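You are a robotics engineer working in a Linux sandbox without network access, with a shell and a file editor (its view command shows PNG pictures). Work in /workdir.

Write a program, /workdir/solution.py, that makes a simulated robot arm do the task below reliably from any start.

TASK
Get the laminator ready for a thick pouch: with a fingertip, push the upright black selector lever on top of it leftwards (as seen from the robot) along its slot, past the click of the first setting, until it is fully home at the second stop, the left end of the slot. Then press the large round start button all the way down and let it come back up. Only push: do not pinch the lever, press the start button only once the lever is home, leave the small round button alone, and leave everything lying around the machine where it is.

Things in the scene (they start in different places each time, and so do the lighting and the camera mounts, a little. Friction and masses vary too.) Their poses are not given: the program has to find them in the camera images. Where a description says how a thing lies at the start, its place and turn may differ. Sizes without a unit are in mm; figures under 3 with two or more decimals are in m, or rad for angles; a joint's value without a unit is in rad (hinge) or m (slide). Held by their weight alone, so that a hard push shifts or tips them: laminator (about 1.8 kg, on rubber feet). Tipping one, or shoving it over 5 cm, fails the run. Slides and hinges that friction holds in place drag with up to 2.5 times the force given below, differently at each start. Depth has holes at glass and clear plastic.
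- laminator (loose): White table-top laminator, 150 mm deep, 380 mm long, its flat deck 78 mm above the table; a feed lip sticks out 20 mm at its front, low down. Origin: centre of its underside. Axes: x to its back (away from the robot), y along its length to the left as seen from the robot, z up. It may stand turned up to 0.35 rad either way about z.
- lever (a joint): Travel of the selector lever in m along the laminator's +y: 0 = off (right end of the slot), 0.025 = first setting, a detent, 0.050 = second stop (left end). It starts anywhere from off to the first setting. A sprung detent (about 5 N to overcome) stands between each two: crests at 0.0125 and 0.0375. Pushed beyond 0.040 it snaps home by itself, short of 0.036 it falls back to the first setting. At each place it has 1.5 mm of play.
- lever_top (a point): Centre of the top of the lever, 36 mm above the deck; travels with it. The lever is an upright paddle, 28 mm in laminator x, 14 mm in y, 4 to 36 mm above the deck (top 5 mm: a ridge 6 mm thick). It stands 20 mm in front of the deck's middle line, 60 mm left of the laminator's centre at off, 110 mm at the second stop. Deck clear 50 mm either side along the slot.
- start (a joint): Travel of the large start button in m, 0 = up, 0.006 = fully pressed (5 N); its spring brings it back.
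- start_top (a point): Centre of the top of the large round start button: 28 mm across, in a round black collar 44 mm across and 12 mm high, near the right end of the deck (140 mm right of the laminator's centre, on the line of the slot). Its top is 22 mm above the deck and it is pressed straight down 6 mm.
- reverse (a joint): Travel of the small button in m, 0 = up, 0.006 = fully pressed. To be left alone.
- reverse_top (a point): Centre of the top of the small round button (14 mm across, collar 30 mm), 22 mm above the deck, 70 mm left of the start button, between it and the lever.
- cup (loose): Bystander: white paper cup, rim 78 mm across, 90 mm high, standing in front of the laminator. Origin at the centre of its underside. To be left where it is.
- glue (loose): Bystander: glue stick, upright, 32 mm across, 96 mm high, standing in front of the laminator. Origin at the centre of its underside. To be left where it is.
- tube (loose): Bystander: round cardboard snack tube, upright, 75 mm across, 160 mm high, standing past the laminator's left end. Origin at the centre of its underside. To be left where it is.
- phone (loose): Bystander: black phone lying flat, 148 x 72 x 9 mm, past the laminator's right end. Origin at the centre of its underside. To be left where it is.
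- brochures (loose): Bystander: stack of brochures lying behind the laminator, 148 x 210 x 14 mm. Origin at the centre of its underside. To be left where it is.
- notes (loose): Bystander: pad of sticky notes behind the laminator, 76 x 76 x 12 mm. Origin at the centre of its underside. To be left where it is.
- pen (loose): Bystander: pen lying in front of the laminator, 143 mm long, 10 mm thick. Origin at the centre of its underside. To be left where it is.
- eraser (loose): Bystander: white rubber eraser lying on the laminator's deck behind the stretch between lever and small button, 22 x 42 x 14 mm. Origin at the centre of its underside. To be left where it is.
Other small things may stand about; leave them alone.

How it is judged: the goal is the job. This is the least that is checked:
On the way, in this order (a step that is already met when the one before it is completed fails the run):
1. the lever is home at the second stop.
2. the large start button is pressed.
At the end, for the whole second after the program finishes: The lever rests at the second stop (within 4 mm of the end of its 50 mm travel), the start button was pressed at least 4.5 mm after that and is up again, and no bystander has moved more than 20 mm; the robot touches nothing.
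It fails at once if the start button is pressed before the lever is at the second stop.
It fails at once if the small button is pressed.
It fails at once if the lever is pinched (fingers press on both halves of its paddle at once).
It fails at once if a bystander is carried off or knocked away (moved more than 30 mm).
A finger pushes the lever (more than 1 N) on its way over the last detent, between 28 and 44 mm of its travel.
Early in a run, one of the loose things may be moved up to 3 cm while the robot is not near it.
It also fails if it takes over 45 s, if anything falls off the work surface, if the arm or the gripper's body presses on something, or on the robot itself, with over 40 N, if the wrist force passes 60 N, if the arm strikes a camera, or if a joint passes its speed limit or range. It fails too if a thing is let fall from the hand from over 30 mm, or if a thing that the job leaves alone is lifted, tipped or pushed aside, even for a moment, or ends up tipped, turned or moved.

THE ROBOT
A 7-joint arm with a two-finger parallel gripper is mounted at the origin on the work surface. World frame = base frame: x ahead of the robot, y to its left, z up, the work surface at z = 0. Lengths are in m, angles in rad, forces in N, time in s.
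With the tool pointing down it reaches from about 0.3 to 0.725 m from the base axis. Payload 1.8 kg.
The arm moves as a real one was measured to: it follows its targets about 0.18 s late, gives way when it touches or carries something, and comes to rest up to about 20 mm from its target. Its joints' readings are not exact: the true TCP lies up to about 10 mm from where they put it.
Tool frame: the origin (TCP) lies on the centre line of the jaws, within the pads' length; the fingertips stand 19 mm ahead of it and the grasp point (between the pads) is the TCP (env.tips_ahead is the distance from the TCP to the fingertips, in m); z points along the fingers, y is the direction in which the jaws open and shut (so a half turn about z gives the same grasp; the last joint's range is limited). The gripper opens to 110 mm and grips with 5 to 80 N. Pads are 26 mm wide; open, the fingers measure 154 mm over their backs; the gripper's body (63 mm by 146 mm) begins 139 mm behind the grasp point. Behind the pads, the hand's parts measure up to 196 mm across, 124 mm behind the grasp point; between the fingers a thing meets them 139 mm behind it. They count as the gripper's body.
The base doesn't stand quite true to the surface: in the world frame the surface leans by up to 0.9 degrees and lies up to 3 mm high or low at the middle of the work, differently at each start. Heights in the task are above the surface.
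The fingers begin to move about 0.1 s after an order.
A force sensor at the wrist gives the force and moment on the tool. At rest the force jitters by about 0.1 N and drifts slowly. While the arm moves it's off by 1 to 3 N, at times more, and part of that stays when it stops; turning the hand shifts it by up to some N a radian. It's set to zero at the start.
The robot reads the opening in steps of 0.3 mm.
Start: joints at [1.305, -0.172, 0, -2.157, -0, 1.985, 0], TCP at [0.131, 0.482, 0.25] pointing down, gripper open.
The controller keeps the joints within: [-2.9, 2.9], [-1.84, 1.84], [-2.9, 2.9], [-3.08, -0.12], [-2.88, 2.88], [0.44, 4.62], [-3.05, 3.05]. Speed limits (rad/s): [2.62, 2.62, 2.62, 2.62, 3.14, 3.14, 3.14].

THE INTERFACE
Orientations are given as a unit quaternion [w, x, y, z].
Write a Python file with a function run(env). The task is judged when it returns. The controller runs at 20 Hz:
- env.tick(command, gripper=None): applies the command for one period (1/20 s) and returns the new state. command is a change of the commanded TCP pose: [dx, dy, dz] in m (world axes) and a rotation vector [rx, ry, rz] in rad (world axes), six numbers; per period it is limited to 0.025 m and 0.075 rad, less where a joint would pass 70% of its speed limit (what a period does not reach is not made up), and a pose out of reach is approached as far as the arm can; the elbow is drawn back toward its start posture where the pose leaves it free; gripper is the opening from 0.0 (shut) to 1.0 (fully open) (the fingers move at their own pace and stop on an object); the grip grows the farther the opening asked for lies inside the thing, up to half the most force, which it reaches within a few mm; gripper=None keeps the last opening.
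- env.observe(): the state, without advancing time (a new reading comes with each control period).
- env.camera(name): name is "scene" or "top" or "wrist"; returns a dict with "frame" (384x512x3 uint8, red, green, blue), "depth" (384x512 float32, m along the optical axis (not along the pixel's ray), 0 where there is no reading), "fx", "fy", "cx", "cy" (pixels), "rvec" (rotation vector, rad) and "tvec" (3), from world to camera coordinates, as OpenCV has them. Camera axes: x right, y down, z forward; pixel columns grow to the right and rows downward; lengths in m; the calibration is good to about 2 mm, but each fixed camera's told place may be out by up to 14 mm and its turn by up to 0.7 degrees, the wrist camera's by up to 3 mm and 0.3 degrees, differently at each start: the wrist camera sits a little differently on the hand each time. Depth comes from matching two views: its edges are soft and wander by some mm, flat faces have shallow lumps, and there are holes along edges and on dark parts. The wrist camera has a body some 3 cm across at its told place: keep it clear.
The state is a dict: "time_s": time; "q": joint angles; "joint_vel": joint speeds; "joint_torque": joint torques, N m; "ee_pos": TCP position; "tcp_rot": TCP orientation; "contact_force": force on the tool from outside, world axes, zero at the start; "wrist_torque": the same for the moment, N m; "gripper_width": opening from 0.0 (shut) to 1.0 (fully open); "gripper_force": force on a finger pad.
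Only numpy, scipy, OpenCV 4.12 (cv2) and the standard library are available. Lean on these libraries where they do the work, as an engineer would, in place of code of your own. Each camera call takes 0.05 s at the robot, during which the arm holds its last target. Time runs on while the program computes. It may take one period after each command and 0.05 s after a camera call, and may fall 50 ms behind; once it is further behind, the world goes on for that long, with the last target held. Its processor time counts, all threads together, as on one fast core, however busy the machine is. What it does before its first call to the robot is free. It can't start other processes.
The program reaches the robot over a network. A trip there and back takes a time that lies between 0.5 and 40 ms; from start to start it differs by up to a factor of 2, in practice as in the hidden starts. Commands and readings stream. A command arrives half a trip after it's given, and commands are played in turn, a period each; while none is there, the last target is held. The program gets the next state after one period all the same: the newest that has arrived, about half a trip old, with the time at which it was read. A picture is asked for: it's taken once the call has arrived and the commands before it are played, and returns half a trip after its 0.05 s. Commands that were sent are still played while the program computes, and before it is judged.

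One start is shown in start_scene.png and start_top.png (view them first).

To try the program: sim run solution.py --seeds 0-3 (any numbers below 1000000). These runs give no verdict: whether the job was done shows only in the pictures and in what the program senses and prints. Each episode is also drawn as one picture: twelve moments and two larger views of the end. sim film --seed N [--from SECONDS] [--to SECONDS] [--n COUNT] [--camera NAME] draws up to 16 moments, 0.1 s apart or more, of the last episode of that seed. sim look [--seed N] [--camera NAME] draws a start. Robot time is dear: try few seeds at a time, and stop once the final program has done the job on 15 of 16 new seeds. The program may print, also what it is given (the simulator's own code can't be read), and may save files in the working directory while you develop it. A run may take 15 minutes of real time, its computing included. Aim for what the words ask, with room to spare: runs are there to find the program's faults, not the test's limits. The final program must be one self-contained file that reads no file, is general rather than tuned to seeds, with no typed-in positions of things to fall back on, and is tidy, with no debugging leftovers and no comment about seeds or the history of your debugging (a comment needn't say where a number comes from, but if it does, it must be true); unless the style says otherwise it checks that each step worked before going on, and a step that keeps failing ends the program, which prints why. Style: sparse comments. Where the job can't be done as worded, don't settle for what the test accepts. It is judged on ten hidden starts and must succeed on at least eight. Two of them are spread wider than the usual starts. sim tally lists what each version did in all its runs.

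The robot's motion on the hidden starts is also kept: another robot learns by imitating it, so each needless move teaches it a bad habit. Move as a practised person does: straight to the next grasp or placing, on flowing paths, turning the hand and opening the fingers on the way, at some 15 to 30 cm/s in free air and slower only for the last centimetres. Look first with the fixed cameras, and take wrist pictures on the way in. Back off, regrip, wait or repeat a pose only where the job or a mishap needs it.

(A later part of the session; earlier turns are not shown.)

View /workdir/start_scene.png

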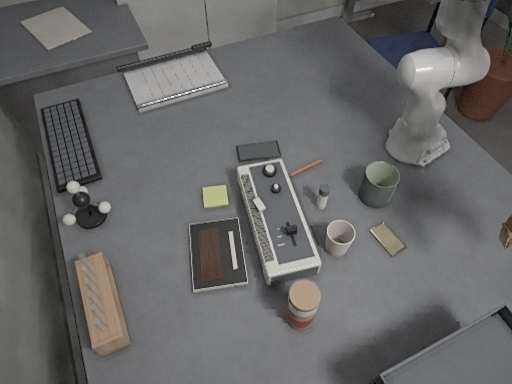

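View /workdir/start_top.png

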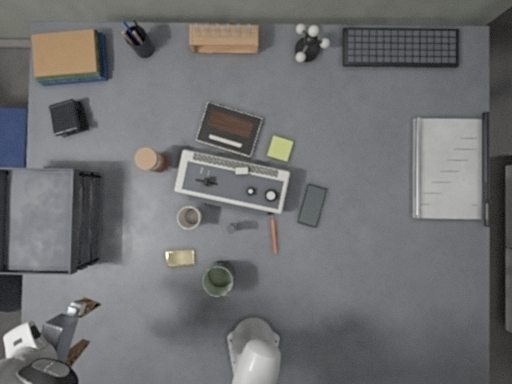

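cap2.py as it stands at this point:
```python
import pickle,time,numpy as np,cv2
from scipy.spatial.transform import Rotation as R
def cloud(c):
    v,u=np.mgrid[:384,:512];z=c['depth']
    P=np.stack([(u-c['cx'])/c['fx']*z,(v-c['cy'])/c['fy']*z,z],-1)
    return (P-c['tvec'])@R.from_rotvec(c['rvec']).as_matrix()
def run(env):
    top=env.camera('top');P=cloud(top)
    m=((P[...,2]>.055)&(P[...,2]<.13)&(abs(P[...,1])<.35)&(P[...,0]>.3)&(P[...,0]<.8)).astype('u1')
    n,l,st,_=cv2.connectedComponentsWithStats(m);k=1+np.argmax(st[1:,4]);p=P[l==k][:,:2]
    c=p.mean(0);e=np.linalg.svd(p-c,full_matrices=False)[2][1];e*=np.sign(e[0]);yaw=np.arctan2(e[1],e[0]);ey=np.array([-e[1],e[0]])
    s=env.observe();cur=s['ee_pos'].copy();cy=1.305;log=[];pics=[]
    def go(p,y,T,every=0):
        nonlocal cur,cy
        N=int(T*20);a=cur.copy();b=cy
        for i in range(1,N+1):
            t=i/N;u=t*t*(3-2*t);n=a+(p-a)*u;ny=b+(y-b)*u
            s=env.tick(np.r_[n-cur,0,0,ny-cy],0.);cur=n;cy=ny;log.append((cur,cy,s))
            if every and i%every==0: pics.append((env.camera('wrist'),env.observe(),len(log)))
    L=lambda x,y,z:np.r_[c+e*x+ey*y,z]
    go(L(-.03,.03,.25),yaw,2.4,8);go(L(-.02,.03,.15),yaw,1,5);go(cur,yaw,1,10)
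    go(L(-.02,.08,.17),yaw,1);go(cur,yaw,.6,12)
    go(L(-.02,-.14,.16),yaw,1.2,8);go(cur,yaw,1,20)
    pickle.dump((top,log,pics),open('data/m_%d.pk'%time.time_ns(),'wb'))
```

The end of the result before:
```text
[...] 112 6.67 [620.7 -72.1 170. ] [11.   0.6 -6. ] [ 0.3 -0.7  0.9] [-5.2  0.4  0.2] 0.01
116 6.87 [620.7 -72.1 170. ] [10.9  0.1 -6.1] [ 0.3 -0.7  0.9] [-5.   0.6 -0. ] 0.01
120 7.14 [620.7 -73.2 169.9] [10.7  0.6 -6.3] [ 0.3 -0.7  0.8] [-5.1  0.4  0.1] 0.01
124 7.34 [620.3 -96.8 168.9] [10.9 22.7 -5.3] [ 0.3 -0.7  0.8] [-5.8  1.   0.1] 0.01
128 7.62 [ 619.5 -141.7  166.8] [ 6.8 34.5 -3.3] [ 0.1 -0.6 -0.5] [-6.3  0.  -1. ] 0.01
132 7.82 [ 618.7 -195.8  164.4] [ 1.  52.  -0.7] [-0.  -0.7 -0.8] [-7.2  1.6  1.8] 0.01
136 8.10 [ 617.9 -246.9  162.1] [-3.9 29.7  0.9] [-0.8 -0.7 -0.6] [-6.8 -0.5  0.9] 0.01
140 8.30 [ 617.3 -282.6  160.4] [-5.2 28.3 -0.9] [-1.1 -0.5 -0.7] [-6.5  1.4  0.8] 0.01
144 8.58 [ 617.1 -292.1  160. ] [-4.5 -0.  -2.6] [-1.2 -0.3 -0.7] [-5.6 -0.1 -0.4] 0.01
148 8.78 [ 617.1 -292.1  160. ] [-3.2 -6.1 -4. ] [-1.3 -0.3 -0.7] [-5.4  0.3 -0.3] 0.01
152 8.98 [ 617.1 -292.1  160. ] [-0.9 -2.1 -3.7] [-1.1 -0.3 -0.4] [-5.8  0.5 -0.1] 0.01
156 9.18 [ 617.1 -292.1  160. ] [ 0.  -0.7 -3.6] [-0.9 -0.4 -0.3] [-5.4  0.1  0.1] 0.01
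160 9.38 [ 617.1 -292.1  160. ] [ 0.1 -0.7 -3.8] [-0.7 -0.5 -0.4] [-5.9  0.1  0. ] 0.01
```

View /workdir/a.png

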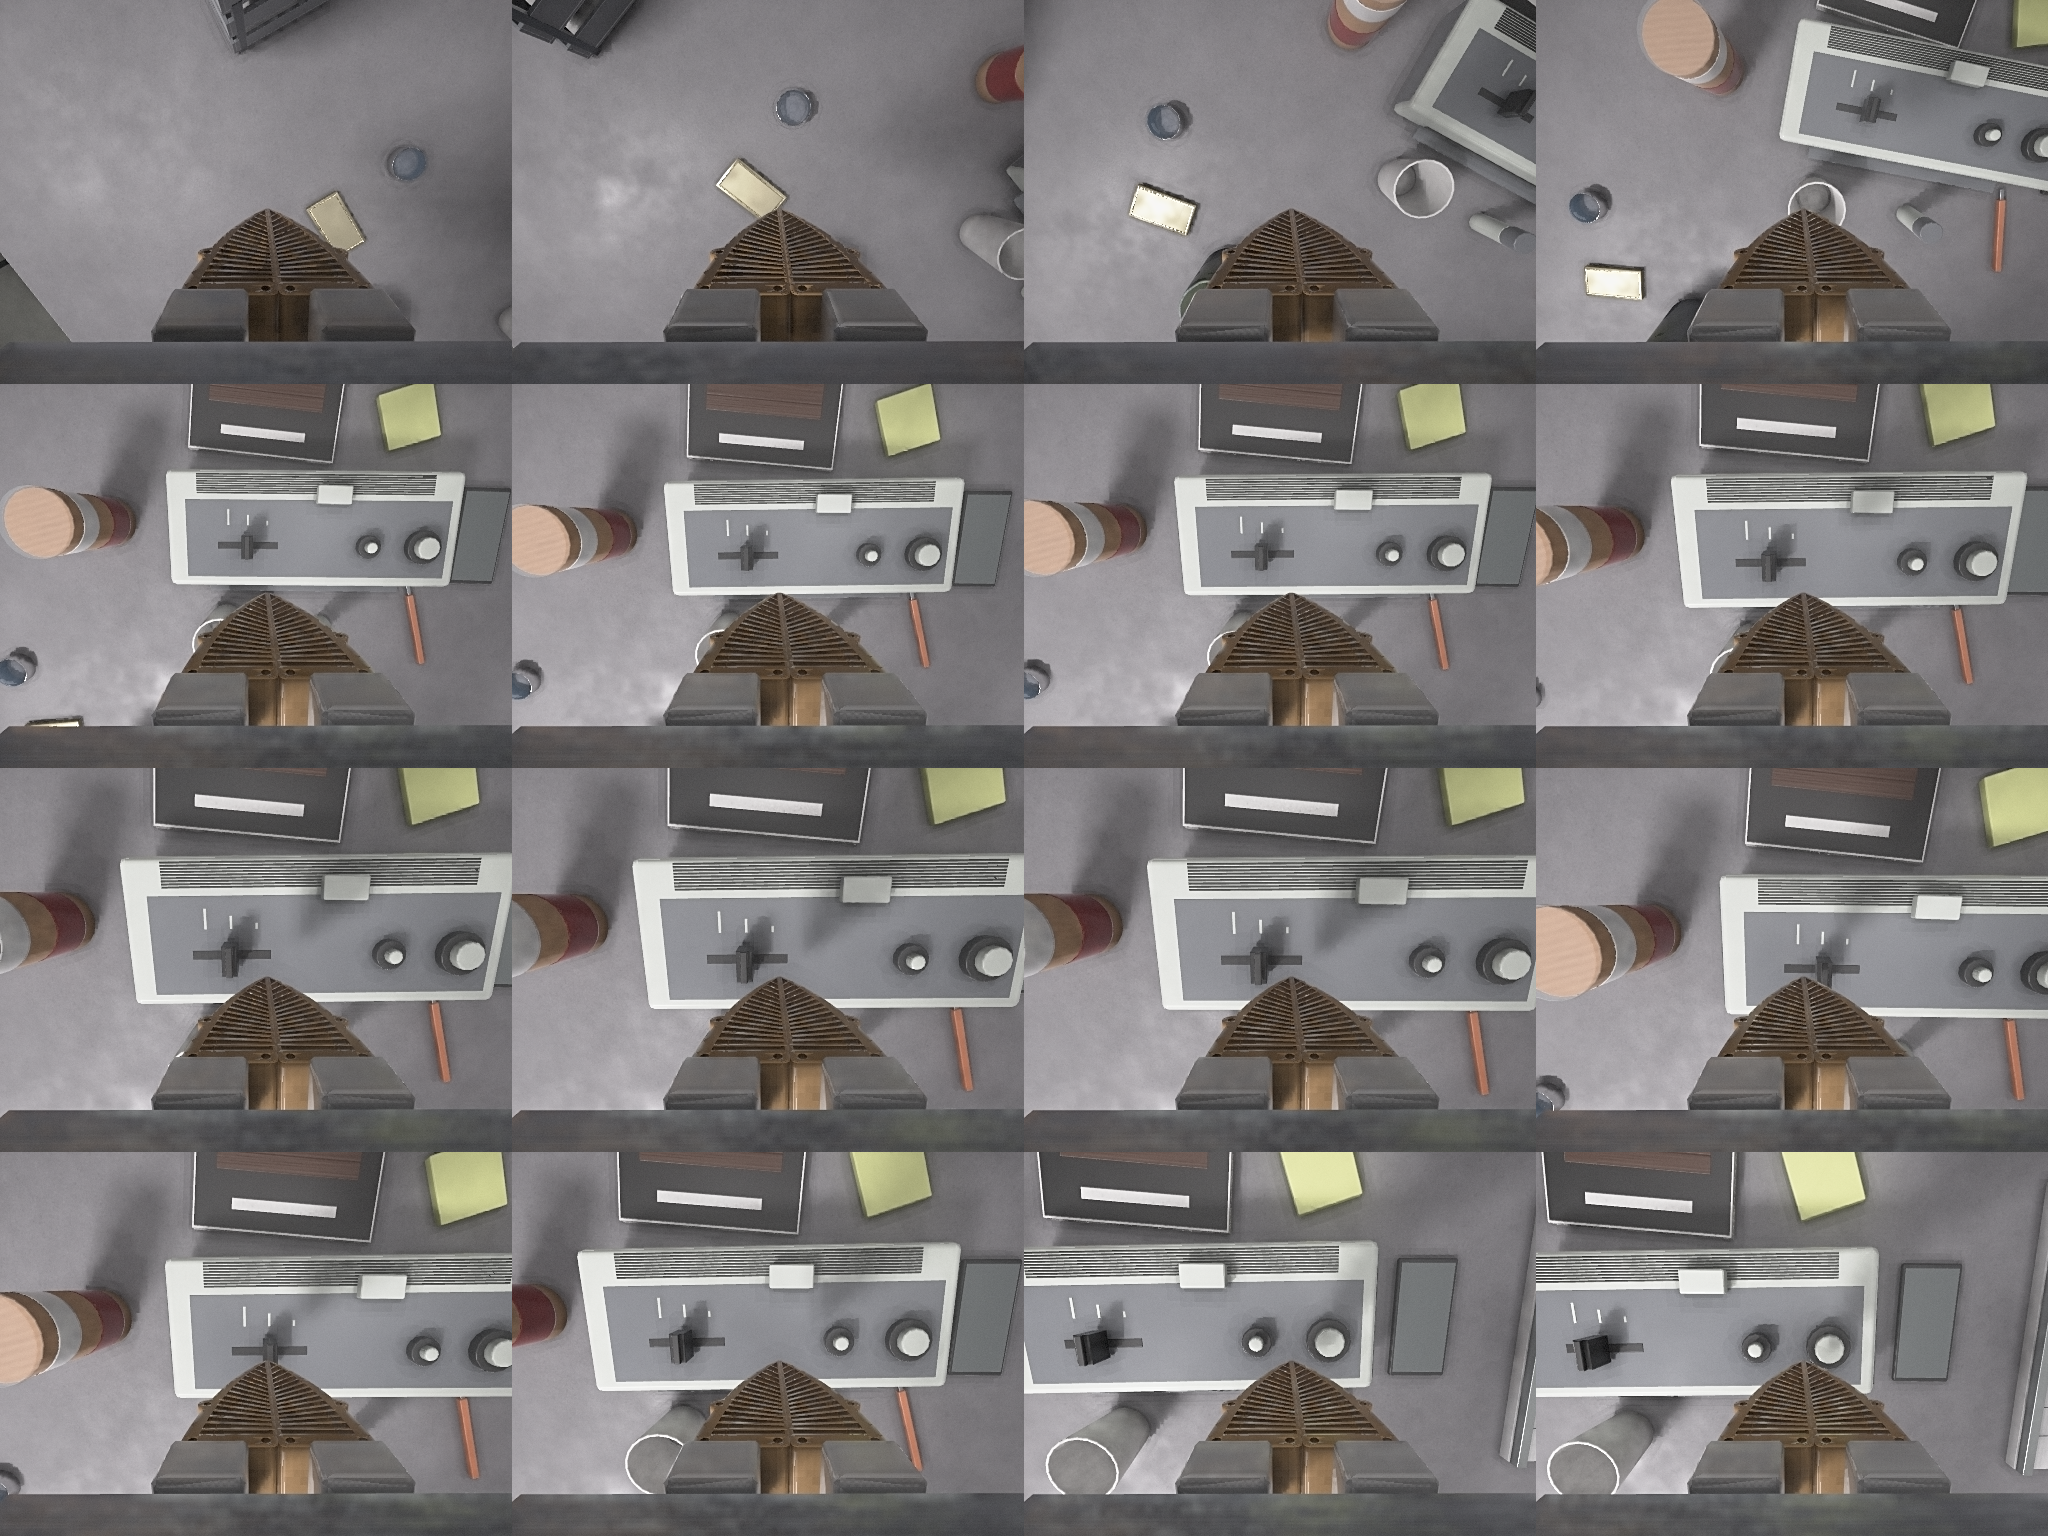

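```bash
cd /workdir; cat > v3.py <<'E'
import pickle,glob,cv2,numpy as np
from scipy.spatial.transform import Rotation as R
from cap2 import cloud
np.set_printoptions(precision=1,suppress=True,linewidth=160)
ims=[]
for f in sorted(glob.glob('data/m_*')):
    top,log,pics=pickle.load(open(f,'rb'))
    c,s,_=pics[11];P=cloud(c);Rt=R.from_quat(np.roll(s['tcp_rot'],-1)).as_matrix()
    T=((P-s['ee_pos'])@Rt)[c['depth']>0]*1e3
    T=T[(abs(T[:,0])<20)&(T[:,2]<25)&(abs(T[:,1])<60)]
    for z in range(22,-60,-4):
        k=T[abs(T[:,2]-z)<2]
        if len(k):print(z,len(k),np.percentile(k[:,1],[1,99]),np.median(k[:,0]).round(1))
    for c,s,i in pics:
        Rt=R.from_quat(np.roll(s['tcp_rot'],-1)).as_matrix();Rc=R.from_rotvec(c['rvec']).as_matrix()
        print(i,Rt.T@(-Rc.T@c['tvec']-s['ee_pos'])*1e3)
    for k in(5,9,11,16):
        c=pics[k][0];P=cloud(c)
        h=cv2.applyColorMap(np.clip((P[...,2]-.06)/.07*255,0,255).astype('u1'),cv2.COLORMAP_TURBO);h[c['depth']==0]=0
        ims.append(np.hstack([c['frame'][60:280,:,::-1],h[60:280]]))
cv2.imwrite('a.png',np.hstack([np.vstack(ims[:4]),np.vstack(ims[4:])]))
E
python3 v3.py
```

View /workdir/a.png

```text
22 112 [-50.1  44.6] -0.9
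18 14 [-14.2  56.1] 5.3
14 23 [-32.8  30.6] 8.6
10 36 [-23.8  19. ] 9.1
6 31 [-6.1 25.6] 9.6
2 57 [-29.4  13.7] 9.4
-2 61 [-15.3  27.7] 9.3
-6 74 [-25.6  29.5] 9.5
-10 78 [-21.7  22.6] 9.4
-14 99 [-14.6  26.2] 9.6
-18 120 [-32.7  22.2] 9.6
-22 137 [-25.2  29.2] 9.5
-26 140 [-41.6  35.4] 9.6
-30 180 [-33.4  46.4] 9.5
-34 162 [-24.4  32.7] 9.5
-38 208 [-24.6  51.1] 9.6
-42 215 [-40.9  37.3] 9.9
-46 241 [-41.2  45. ] 9.9
-50 277 [-31.1  32. ] 9.9
-54 286 [-34.4  38.3] 10.1
-58 358 [-33.5  43.6] 10.0
8 [  75.9  -16.7 -204.7]
16 [  77.7  -27.8 -203.2]
24 [  71.8  -32.9 -203.4]
32 [  66.6  -29.7 -202.8]
40 [  63.4  -20.4 -203.5]
48 [  69.4  -12.2 -203.8]
53 [  74.3   -8.5 -205. ]
58 [  73.4   -9.  -209.1]
63 [  73.7   -9.  -209.7]
68 [  74.    -9.1 -206.7]
78 [  74.3   -9.2 -203.6]
88 [  74.3   -9.2 -203.6]
120 [  74.3   -9.1 -203.6]
128 [  72.2  -16.2 -205.1]
136 [  74.1  -23.9 -204. ]
144 [  74.5  -15.5 -204. ]
164 [  74.3   -9.2 -203.6]
22 59 [-36.6  15.9] 10.5
18 9 [-41.7  50. ] 1.2
14 11 [-24.3  33.1] 9.6
10 36 [-19.2  10.9] 9.5
6 31 [-9.8 13. ] 10.0
2 43 [-14.3  27.3] 9.8
-2 63 [-26.9  14.3] 9.7
-6 69 [-15.3  24.9] 9.8
-10 79 [-24.6  18.5] 9.7
-14 117 [-20.2  22.1] 9.8
-18 103 [-22.3  20.2] 9.8
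-22 128 [-23.6  26.1] 9.8
-26 138 [-24.7  22.2] 9.9
-30 151 [-27.8  26.6] 10.0
-34 181 [-27.5  38.1] 10.1
-38 197 [-34.3  27. ] 10.1
-42 232 [-33.1  43.7] 10.3
-46 259 [-31.2  31.1] 10.2
-50 288 [-30.3  32.2] 10.2
-54 291 [-36.8  34.7] 10.4
-58 340 [-42.4  31.9] 10.4
8 [  76.9  -17.6 -204.7]
16 [  80.7  -30.7 -203.3]
24 [  76.8  -41.4 -203.6]
32 [  69.3  -38.7 -201.8]
40 [  63.9  -29.  -202.8]
48 [  69.9  -14.7 -203.8]
53 [  73.9   -8.2 -205.2]
58 [  73.3   -9.2 -208.6]
63 [  73.4   -8.9 -210.8]
68 [  73.9   -9.  -206.8]
78 [  74.2   -9.2 -203.9]
88 [  74.3   -9.2 -203.8]
120 [  74.3   -9.2 -203.6]
128 [  75.3  -17.5 -203.6]
136 [  75.   -25.3 -204.2]
144 [  74.1  -16.6 -204.2]
164 [  74.3   -9.1 -203.6]
```

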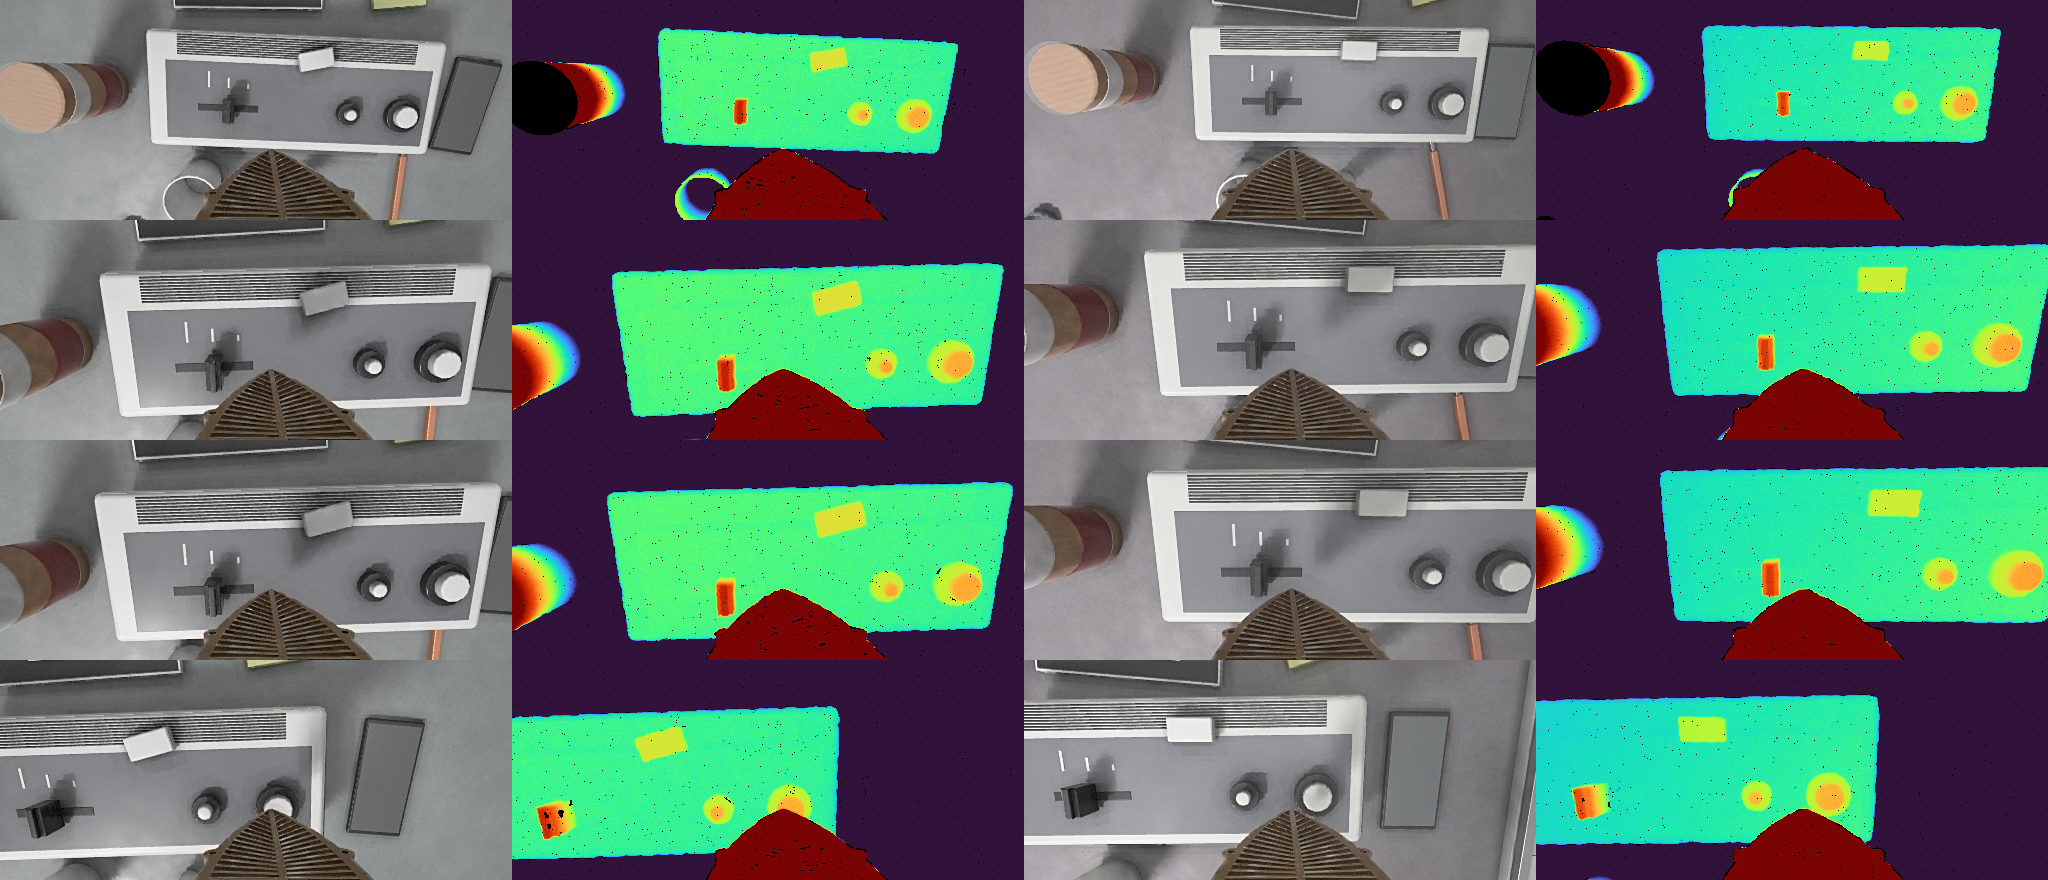

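```bash
cd /workdir; cat > solution.py <<'E'
"""Push the laminator's lever home with the shut fingers, then press its start button."""
from collections import deque

import cv2
import numpy as np
from scipy.interpolate import CubicHermiteSpline
from scipy.spatial.transform import Rotation

DT = 0.05
LAG = 0.18
UP = np.array([0.0, 0.0, 1.0])

# Laminator frame: origin at the centre of the deck, x to the back, y to the left.
DECK_SIZE = (0.150, 0.380)
DECK_HEIGHT = 0.078
SLOT_X = -0.020
LEVER_OFF_Y = 0.060
LEVER_TRAVEL = 0.050
START_Y = -0.140
BUTTON_TOP = 0.022
BUTTON_TRAVEL = 0.006

PUSH_HEIGHT = 0.013     # fingertips above the deck
PUSH_OFFSET = 0.015     # tool axis to the lever's centre when they touch
PASS_HEIGHT = 0.058
PUSH_SPEED = 0.045
PUSH_FORCE_LIMIT = 16.0
PRESS_SPEED = 0.025
PRESS_FORCE = 11.0
TRIES = 3


class Failure(Exception):
    pass


def unit(v):
    return v / np.linalg.norm(v)


def point_cloud(shot):
    depth = shot["depth"]
    rows, cols = np.indices(depth.shape, dtype=np.float32)
    local = np.dstack([(cols - shot["cx"]) / shot["fx"] * depth,
                       (rows - shot["cy"]) / shot["fy"] * depth, depth])
    rot = Rotation.from_rotvec(shot["rvec"]).as_matrix()
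    return (local - shot["tvec"]).astype(np.float32) @ rot.astype(np.float32)


def fit_plane(points, tolerances):
    """Coefficients (a, b, c) of the dominant near-level plane z = a x + b y + c."""
    design = np.c_[points[:, :2], np.ones(len(points))]
    plane = np.array([0.0, 0.0, np.median(points[:, 2])])
    for tolerance in tolerances:
        near = np.abs(design @ plane - points[:, 2]) < tolerance
        plane = np.linalg.lstsq(design[near], points[near, 2], rcond=None)[0]
    return plane


class Laminator:
    def __init__(self, origin, left, normal, travel):
        normal = unit(normal)
        back = unit(np.cross(left, normal))
        self.origin = origin
        self.axes = np.column_stack([back, np.cross(normal, back), normal])
        self.left = self.axes[:, 1]
        self.yaw = np.arctan2(back[1], back[0])
        self.travel = travel

    def world(self, x, y, z):
        return self.origin + self.axes @ (x, y, z)

    def local(self, points):
        return (points - self.origin) @ self.axes


def find_laminator(shot):
    """Rough pose from a fixed camera: the rectangle of the deck's size and height."""
    cloud, valid = point_cloud(shot), shot["depth"] > 0
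    x, y, z = np.moveaxis(cloud, -1, 0)
    valid &= (x > 0.15) & (np.hypot(x, y) < 0.95)
    a, b, c = fit_plane(cloud[valid & (np.abs(z) < 0.04)][::20], (0.02, 0.01, 0.005))
    height = z - (a * x + b * y + c)
    mask = (valid & (np.abs(height - DECK_HEIGHT) < 0.015)).astype(np.uint8)
    solid = cv2.morphologyEx(cv2.medianBlur(mask, 3), cv2.MORPH_OPEN, np.ones((7, 7), np.uint8))
    count, labels, stats, _ = cv2.connectedComponentsWithStats(solid & mask)
    best, best_misfit = None, 0.06
    for label in range(1, count):
        if stats[label, cv2.CC_STAT_AREA] < 1000:
            continue
        points = cloud[labels == label]
        corners = cv2.boxPoints(cv2.minAreaRect(np.ascontiguousarray(points[:, :2])))
        short, long = sorted(np.diff(corners[:3], axis=0), key=np.linalg.norm)
        misfit = np.abs(np.linalg.norm([short, long], axis=1) - DECK_SIZE).sum()
        if misfit < best_misfit:
            origin = np.r_[corners.mean(axis=0), np.median(points[:, 2])]
            best = Laminator(origin, np.r_[long * np.sign(long[1]), 0.0], UP, 0.0)
            best_misfit = misfit
    return best


def blob_centre(points, mask, expected, size):
    """Centre of the patch of the given size (x, y) that lies nearest the expected place."""
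    count, labels = cv2.connectedComponents(mask.astype(np.uint8))
    points, labels = points[mask], labels[mask]
    centres = []
    for label in np.flatnonzero(np.bincount(labels, minlength=count) >= 25):
        low, high = np.percentile(points[labels == label, :2], (3, 97), axis=0)
        if np.all(np.abs(high - low - size) < 0.010):
            centres.append((low + high) / 2)
    return min(centres, key=lambda c: np.linalg.norm(c - expected), default=None)


def survey(shot, rough):
    """Exact pose and lever travel from a wrist picture, or None if they do not show."""
    fingers = (shot["depth"] > 0) & (shot["depth"] < 0.235)
    valid = (shot["depth"] > 0) & (cv2.dilate(fingers.astype(np.uint8), np.ones((5, 5), np.uint8)) == 0)
    points = rough.local(point_cloud(shot))
    x, y, z = np.moveaxis(points, -1, 0)
    deck = points[valid & (np.abs(x) < 0.06) & (np.abs(y) < 0.17) & (np.abs(z) < 0.03)]
    if len(deck) < 2000:
        return None
    a, b, c = fit_plane(deck[::15], (0.010, 0.005, 0.003))
    height = z - (a * x + b * y + c)
    valid &= np.abs(x - SLOT_X) < 0.07
    lever_y = LEVER_OFF_Y + LEVER_TRAVEL / 2
    lever = blob_centre(points, valid & (np.abs(y - lever_y) < 0.09) & (np.abs(height - 0.034) < 0.007),
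                        (SLOT_X, lever_y), (0.026, 0.011))
    button = blob_centre(points, valid & (np.abs(y - START_Y) < 0.07) & (np.abs(height - BUTTON_TOP) < 0.004),
                         (SLOT_X, START_Y), (0.025, 0.025))
    if lever is None or button is None:
        return None
    lever, button = (rough.world(u, v, a * u + b * v + c) for u, v in (lever, button))
    travel = np.linalg.norm(lever - button) - (LEVER_OFF_Y - START_Y)
    if not -0.008 < travel < LEVER_TRAVEL + 0.008:
        return None
    found = Laminator(button, lever - button, rough.axes @ (-a, -b, 1.0), travel)
    found.origin = found.world(-SLOT_X, -START_Y, 0.0)
    return found


class Arm:
    """Steers the fingertips, hand down and shut, and trims out the arm's standing error."""

    def __init__(self, env):
        self.env = env
        self.state = env.observe()
        self.target = self.tip
        self.velocity = np.zeros(3)
        self.trim = np.zeros(3)
        heading = self.rotation.apply((1.0, 0.0, 0.0))
        self.yaw = np.arctan2(heading[1], heading[0])
        self.history = deque([np.r_[self.state["time_s"], self.target]], maxlen=12)
        self.forces = deque([self.state["contact_force"]], maxlen=5)

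    @property
    def rotation(self):
        return Rotation.from_quat(np.roll(self.state["tcp_rot"], -1))

    @property
    def tip(self):
        return self.state["ee_pos"] + self.rotation.apply(UP) * self.env.tips_ahead

    def mean_force(self):
        return np.mean(self.forces, axis=0)

    def step(self, target, yaw=None, free_axis=None):
        """One period. No trim is learnt along free_axis, where contact holds the arm back."""
        yaw = self.yaw if yaw is None else yaw
        times, *track = np.transpose(self.history)
        due = np.array([np.interp(self.state["time_s"] - LAG + DT, times, axis) for axis in track])
        error = due - self.tip
        if free_axis is not None:
            error -= free_axis * (error @ free_axis)
        speed = np.linalg.norm(self.target - due) / LAG
        trim = np.clip(self.trim + error * 0.14 / (1 + (speed / 0.12) ** 2), -0.025, 0.025)
        move = target - self.target
        self.state = self.env.tick(np.r_[move + trim - self.trim, 0.0, 0.0, yaw - self.yaw], 0.0)
        self.target, self.velocity, self.trim, self.yaw = target, move / DT, trim, yaw
        self.history.append(np.r_[self.state["time_s"], target])
        self.forces.append(self.state["contact_force"])

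    def glide(self, *legs, yaw=None):
        """Flow through legs of (duration, end point, end velocity)."""
        durations, points, velocities = zip(*legs)
        knots = np.r_[0, np.cumsum(np.ceil(np.divide(durations, DT)))] * DT
        path = CubicHermiteSpline(knots, [self.target, *points], [self.velocity, *velocities])
        turn = CubicHermiteSpline(knots[[0, -1]], [self.yaw, self.yaw if yaw is None else yaw], [0, 0])
        for t in np.arange(DT, knots[-1] + DT / 2, DT):
            self.step(path(t), float(turn(t)))

    def stop(self):
        self.glide((0.3, self.target + self.velocity * 0.1, np.zeros(3)))


def look(arm, rough):
    """Survey in passing; stop for further pictures only if the first will not do."""
    for _ in range(TRIES):
        found = survey(arm.env.camera("wrist"), rough)
        if found is not None:
            return found
        arm.glide((0.9, rough.world(SLOT_X - 0.02, 0.0, 0.12), np.zeros(3)), yaw=rough.yaw)
        arm.stop()
    raise Failure("the wrist camera cannot make out the lever and the start button")


def approach(arm, lam):
    """Cross the table at the start height and sink towards the deck."""
    view = lam.world(SLOT_X - 0.015, LEVER_OFF_Y - 0.015, 0.115)
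    way = (view - arm.target) * (1, 1, 0)
    duration = 0.35 + np.linalg.norm(way) / 0.26
    arm.glide((duration, view, unit(way) * 0.06 - UP * 0.10), yaw=lam.yaw)


def push_lever(arm, lam):
    """Drop in to the right of the lever and push it to the end with the back of one finger."""
    def beside(travel, height):
        return lam.world(SLOT_X, LEVER_OFF_Y + travel - PUSH_OFFSET, height)

    gap = lam.travel - 0.016
    above = beside(gap, PASS_HEIGHT - 0.010)
    arm.glide((max(0.5, np.linalg.norm(above - arm.target) / 0.11), above, -UP * 0.085),
              (0.6, beside(gap + 0.004, PUSH_HEIGHT), lam.left * 0.025), yaw=lam.yaw)
    zero = arm.mean_force()
    travel = gap + 0.004
    while travel < LEVER_TRAVEL + 0.025:
        travel += PUSH_SPEED * DT
        arm.step(beside(travel, PUSH_HEIGHT), free_axis=lam.left)
        reached = lam.local(arm.tip)[1] + PUSH_OFFSET - LEVER_OFF_Y
        if reached > LEVER_TRAVEL - 0.005 or np.linalg.norm(arm.state["contact_force"] - zero) > PUSH_FORCE_LIMIT:
            break


def leave_lever(arm, lam):
    """Swing up and away from the lever, towards the start button."""
    arm.velocity = np.zeros(3)
    clear = lam.world(SLOT_X - 0.004, lam.local(arm.tip)[1] - 0.025, 0.040)
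    arm.glide((0.45, clear, -lam.left * 0.14 + UP * 0.09),
              (0.45, lam.world(SLOT_X - 0.008, -0.025, PASS_HEIGHT + 0.008), -lam.left * 0.22))


def press_button(arm, lam):
    """Press until the button bottoms out, then rise. True if it went all the way down."""
    def over(height):
        return lam.world(SLOT_X, START_Y, height)

    height = BUTTON_TOP + 0.008
    above = over(PASS_HEIGHT - 0.010)
    arm.glide((max(0.5, np.linalg.norm(above - arm.target) / 0.15), above, -UP * 0.05),
              (0.45, over(height), -UP * PRESS_SPEED), yaw=lam.yaw)
    zero, force = arm.mean_force(), 0.0
    while force < PRESS_FORCE and height > -0.02:
        height -= PRESS_SPEED * DT
        arm.step(over(height), free_axis=UP)
        force = (arm.state["contact_force"] - zero)[2]
    lowest = lam.local(arm.tip)
    arm.velocity = np.zeros(3)
    arm.glide((0.8, lam.world(SLOT_X, START_Y, 0.09), np.zeros(3)))
    arm.stop()
    return force >= PRESS_FORCE and lowest[2] < BUTTON_TOP - BUTTON_TRAVEL + 0.004


def prepare_laminator(env):
    for name in ("top", "scene") * TRIES:
        lam = find_laminator(env.camera(name))
        if lam is not None:
            break
    else:
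        raise Failure("the fixed cameras do not show the laminator")
    arm = Arm(env)
    approach(arm, lam)
    lam = look(arm, lam)

    for _ in range(TRIES):
        push_lever(arm, lam)
        leave_lever(arm, lam)
        lam = look(arm, lam)
        if lam.travel > LEVER_TRAVEL - 0.006:
            break
    else:
        raise Failure("the lever does not stay at the second stop")

    if not press_button(arm, lam):
        raise Failure("the start button does not go all the way down")


def run(env):
    try:
        prepare_laminator(env)
        print("Done: the lever is home and the start button was pressed.")
    except Failure as reason:
        print(f"Stopped: {reason}.")
E
cat > hook.py <<'E'

import pickle as _pk,time as _t
_run=run
def run(env):
    L=[];S=[];ph=['']
    G=globals()
    def wrap(n):
        f=G[n]
        def g(*a,**k):
            ph[0]=n;r=f(*a,**k)
            if n in('survey','find_laminator'):
                S.append((n,a[0],None if r is None else (r.origin,r.axes,r.travel),len(L)))
                print(n,None if r is None else ((r.origin*1e3).round(1),round(float(r.yaw),3),round(r.travel*1e3,1)))
            return r
        G[n]=g
    for n in('survey','find_laminator','approach','push_lever','leave_lever','press_button'):wrap(n)
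    st=Arm.step
    def step(self,*a,**k):
        st(self,*a,**k);L.append((ph[0],self.state,self.target,self.trim,self.tip,k.get('free_axis') is not None))
    Arm.step=step
    try:_run(env)
    finally:_pk.dump((L,S),open('data/r_%d.pk'%_t.time_ns(),'wb'))
E
cat > off.py <<'E'
import pickle,glob,time,numpy as np
from solution import *
np.set_printoptions(precision=1,suppress=True,linewidth=160)
f=lambda r:None if r is None else (r.origin*1e3,round(float(r.yaw),3),round(float(r.travel)*1e3,1))
for n in sorted(glob.glob('data/c_*')):
    d=pickle.load(open(n,'rb'));print(f(find_laminator(d['top'])),f(find_laminator(d['scene'])))
for n in sorted(glob.glob('data/m_*')):
    top,log,pics=pickle.load(open(n,'rb'));t=time.time();r=find_laminator(top);print(f(r),time.time()-t)
    for c,s,i in pics:
        t=time.time();print(i,f(survey(c,r)),round(time.time()-t,3))
    c,s,_=pics[11];Rt=Rotation.from_quat(np.roll(s['tcp_rot'],-1)).as_matrix()
    T=((point_cloud(c)-s['ee_pos'])@Rt)[c['depth']>0]*1e3;T=T[abs(T[:,0]-9.7)<1.2]
    for z in range(16,-30,-4):
        k=T[(abs(T[:,2]-z)<2)&(abs(T[:,1])<20-z*.5)]
        if len(k):print(z,len(k),np.percentile(k[:,1],[2,98]))
E
python3 off.py
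```

```text
(array([565.1, -39. ,  81.9], dtype=float32), 0.386, 0.0) (array([567.7, -27.1,  74.6], dtype=float32), 0.389, 0.0)
(array([548.8, -30.9,  85.1], dtype=float32), -0.435, 0.0) (array([528.4, -30.7,  89.3], dtype=float32), -0.439, 0.0)
(array([ 642.1, -153.7,   70.9], dtype=float32), -0.018, 0.0) (array([ 658.3, -173. ,   65.4], dtype=float32), -0.005, 0.0)
(array([ 679.9, -125.2,   87.2], dtype=float32), -0.687, 0.0) (array([ 665.1, -115.5,   62.6], dtype=float32), -0.682, 0.0)
(array([507.5, -48.2,  72.5], dtype=float32), 0.42, 0.0) (array([510.8, -48.3,  91.6], dtype=float32), 0.424, 0.0)
(array([674.9,  11.7,  71.5], dtype=float32), -0.415, 0.0) (array([681.9,   9. ,  83.2], dtype=float32), -0.375, 0.0)
(array([548.6, -30.6,  85. ], dtype=float32), -0.451, 0.0) 0.014310598373413086
8 None 0.012
16 None 0.009
24 None 0.01
32 None 0.014
40 (array([543.4, -38.8,  88.1]), -0.434, 21.9) 0.013
48 (array([542.5, -38.3,  87.8]), -0.432, 21.4) 0.013
53 (array([541.9, -38.5,  87.8]), -0.431, 21.4) 0.013
58 (array([542.2, -38.5,  87.8]), -0.432, 21.5) 0.013
63 (array([542.3, -37.5,  88. ]), -0.43, 21.4) 0.013
68 (array([542.7, -37. ,  88. ]), -0.431, 20.9) 0.013
78 (array([542.4, -37.1,  88.1]), -0.429, 21.3) 0.013
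88 (array([542.7, -37.1,  88.1]), -0.431, 20.9) 0.013
120 None 0.013
128 None 0.013
136 (array([541.6, -37.8,  87.7]), -0.43, 21.4) 0.013
144 (array([540.9, -39.6,  87. ]), -0.416, 22.1) 0.013
164 None 0.013
16 8 [-3.   6.7]
12 18 [-1.7  8.4]
8 22 [-5.   7.3]
4 29 [-6.1 12. ]
0 51 [-9.6 11.7]
-4 45 [-11.2  16.1]
-8 66 [-13.8  15.5]
-12 57 [-13.8  17.5]
-16 88 [-15.4  20.4]
-20 93 [-16.6  21.8]
-24 128 [-17.7  23.6]
-28 134 [-20.1  24.7]
(array([ 642. , -155.6,   71.1], dtype=float32), -0.018, 0.0) 0.011172056198120117
8 None 0.008
16 None 0.007
24 None 0.007
32 None 0.013
40 None 0.015
48 (array([ 652.1, -177.7,   85.2]), -0.007, 23.7) 0.015
53 (array([ 651.8, -177.9,   85.3]), -0.014, 24.1) 0.015
58 (array([ 651.8, -177.7,   85.4]), -0.01, 24.2) 0.014
63 (array([ 652.5, -176.9,   85.6]), -0.011, 23.8) 0.014
68 (array([ 652.3, -175.9,   85.7]), -0.007, 23.5) 0.014
78 (array([ 652.2, -176. ,   85.8]), -0.004, 23.9) 0.015
88 (array([ 652.5, -176. ,   85.8]), -0.003, 24.0) 0.013
120 None 0.011
128 None 0.011
136 (array([ 652.1, -177.3,   85. ]), -0.01, 24.0) 0.012
144 (array([ 650.9, -177.9,   84. ]), -0.008, 24.1) 0.012
164 (array([ 650.8, -178.3,   83.8]), -0.007, 24.2) 0.012
16 3 [-4.  3.]
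12 18 [-6.8  5.7]
8 33 [-8.5  5.7]
4 25 [-9.4  8.8]
0 53 [-12.   10.9]
-4 42 [-13.1  13.9]
-8 67 [-16.5  14.2]
-12 62 [-14.7  17.1]
-16 96 [-20.5  16. ]
-20 84 [-18.   18.3]
-24 116 [-21.6  20. ]
-28 129 [-20.3  22.2]
```

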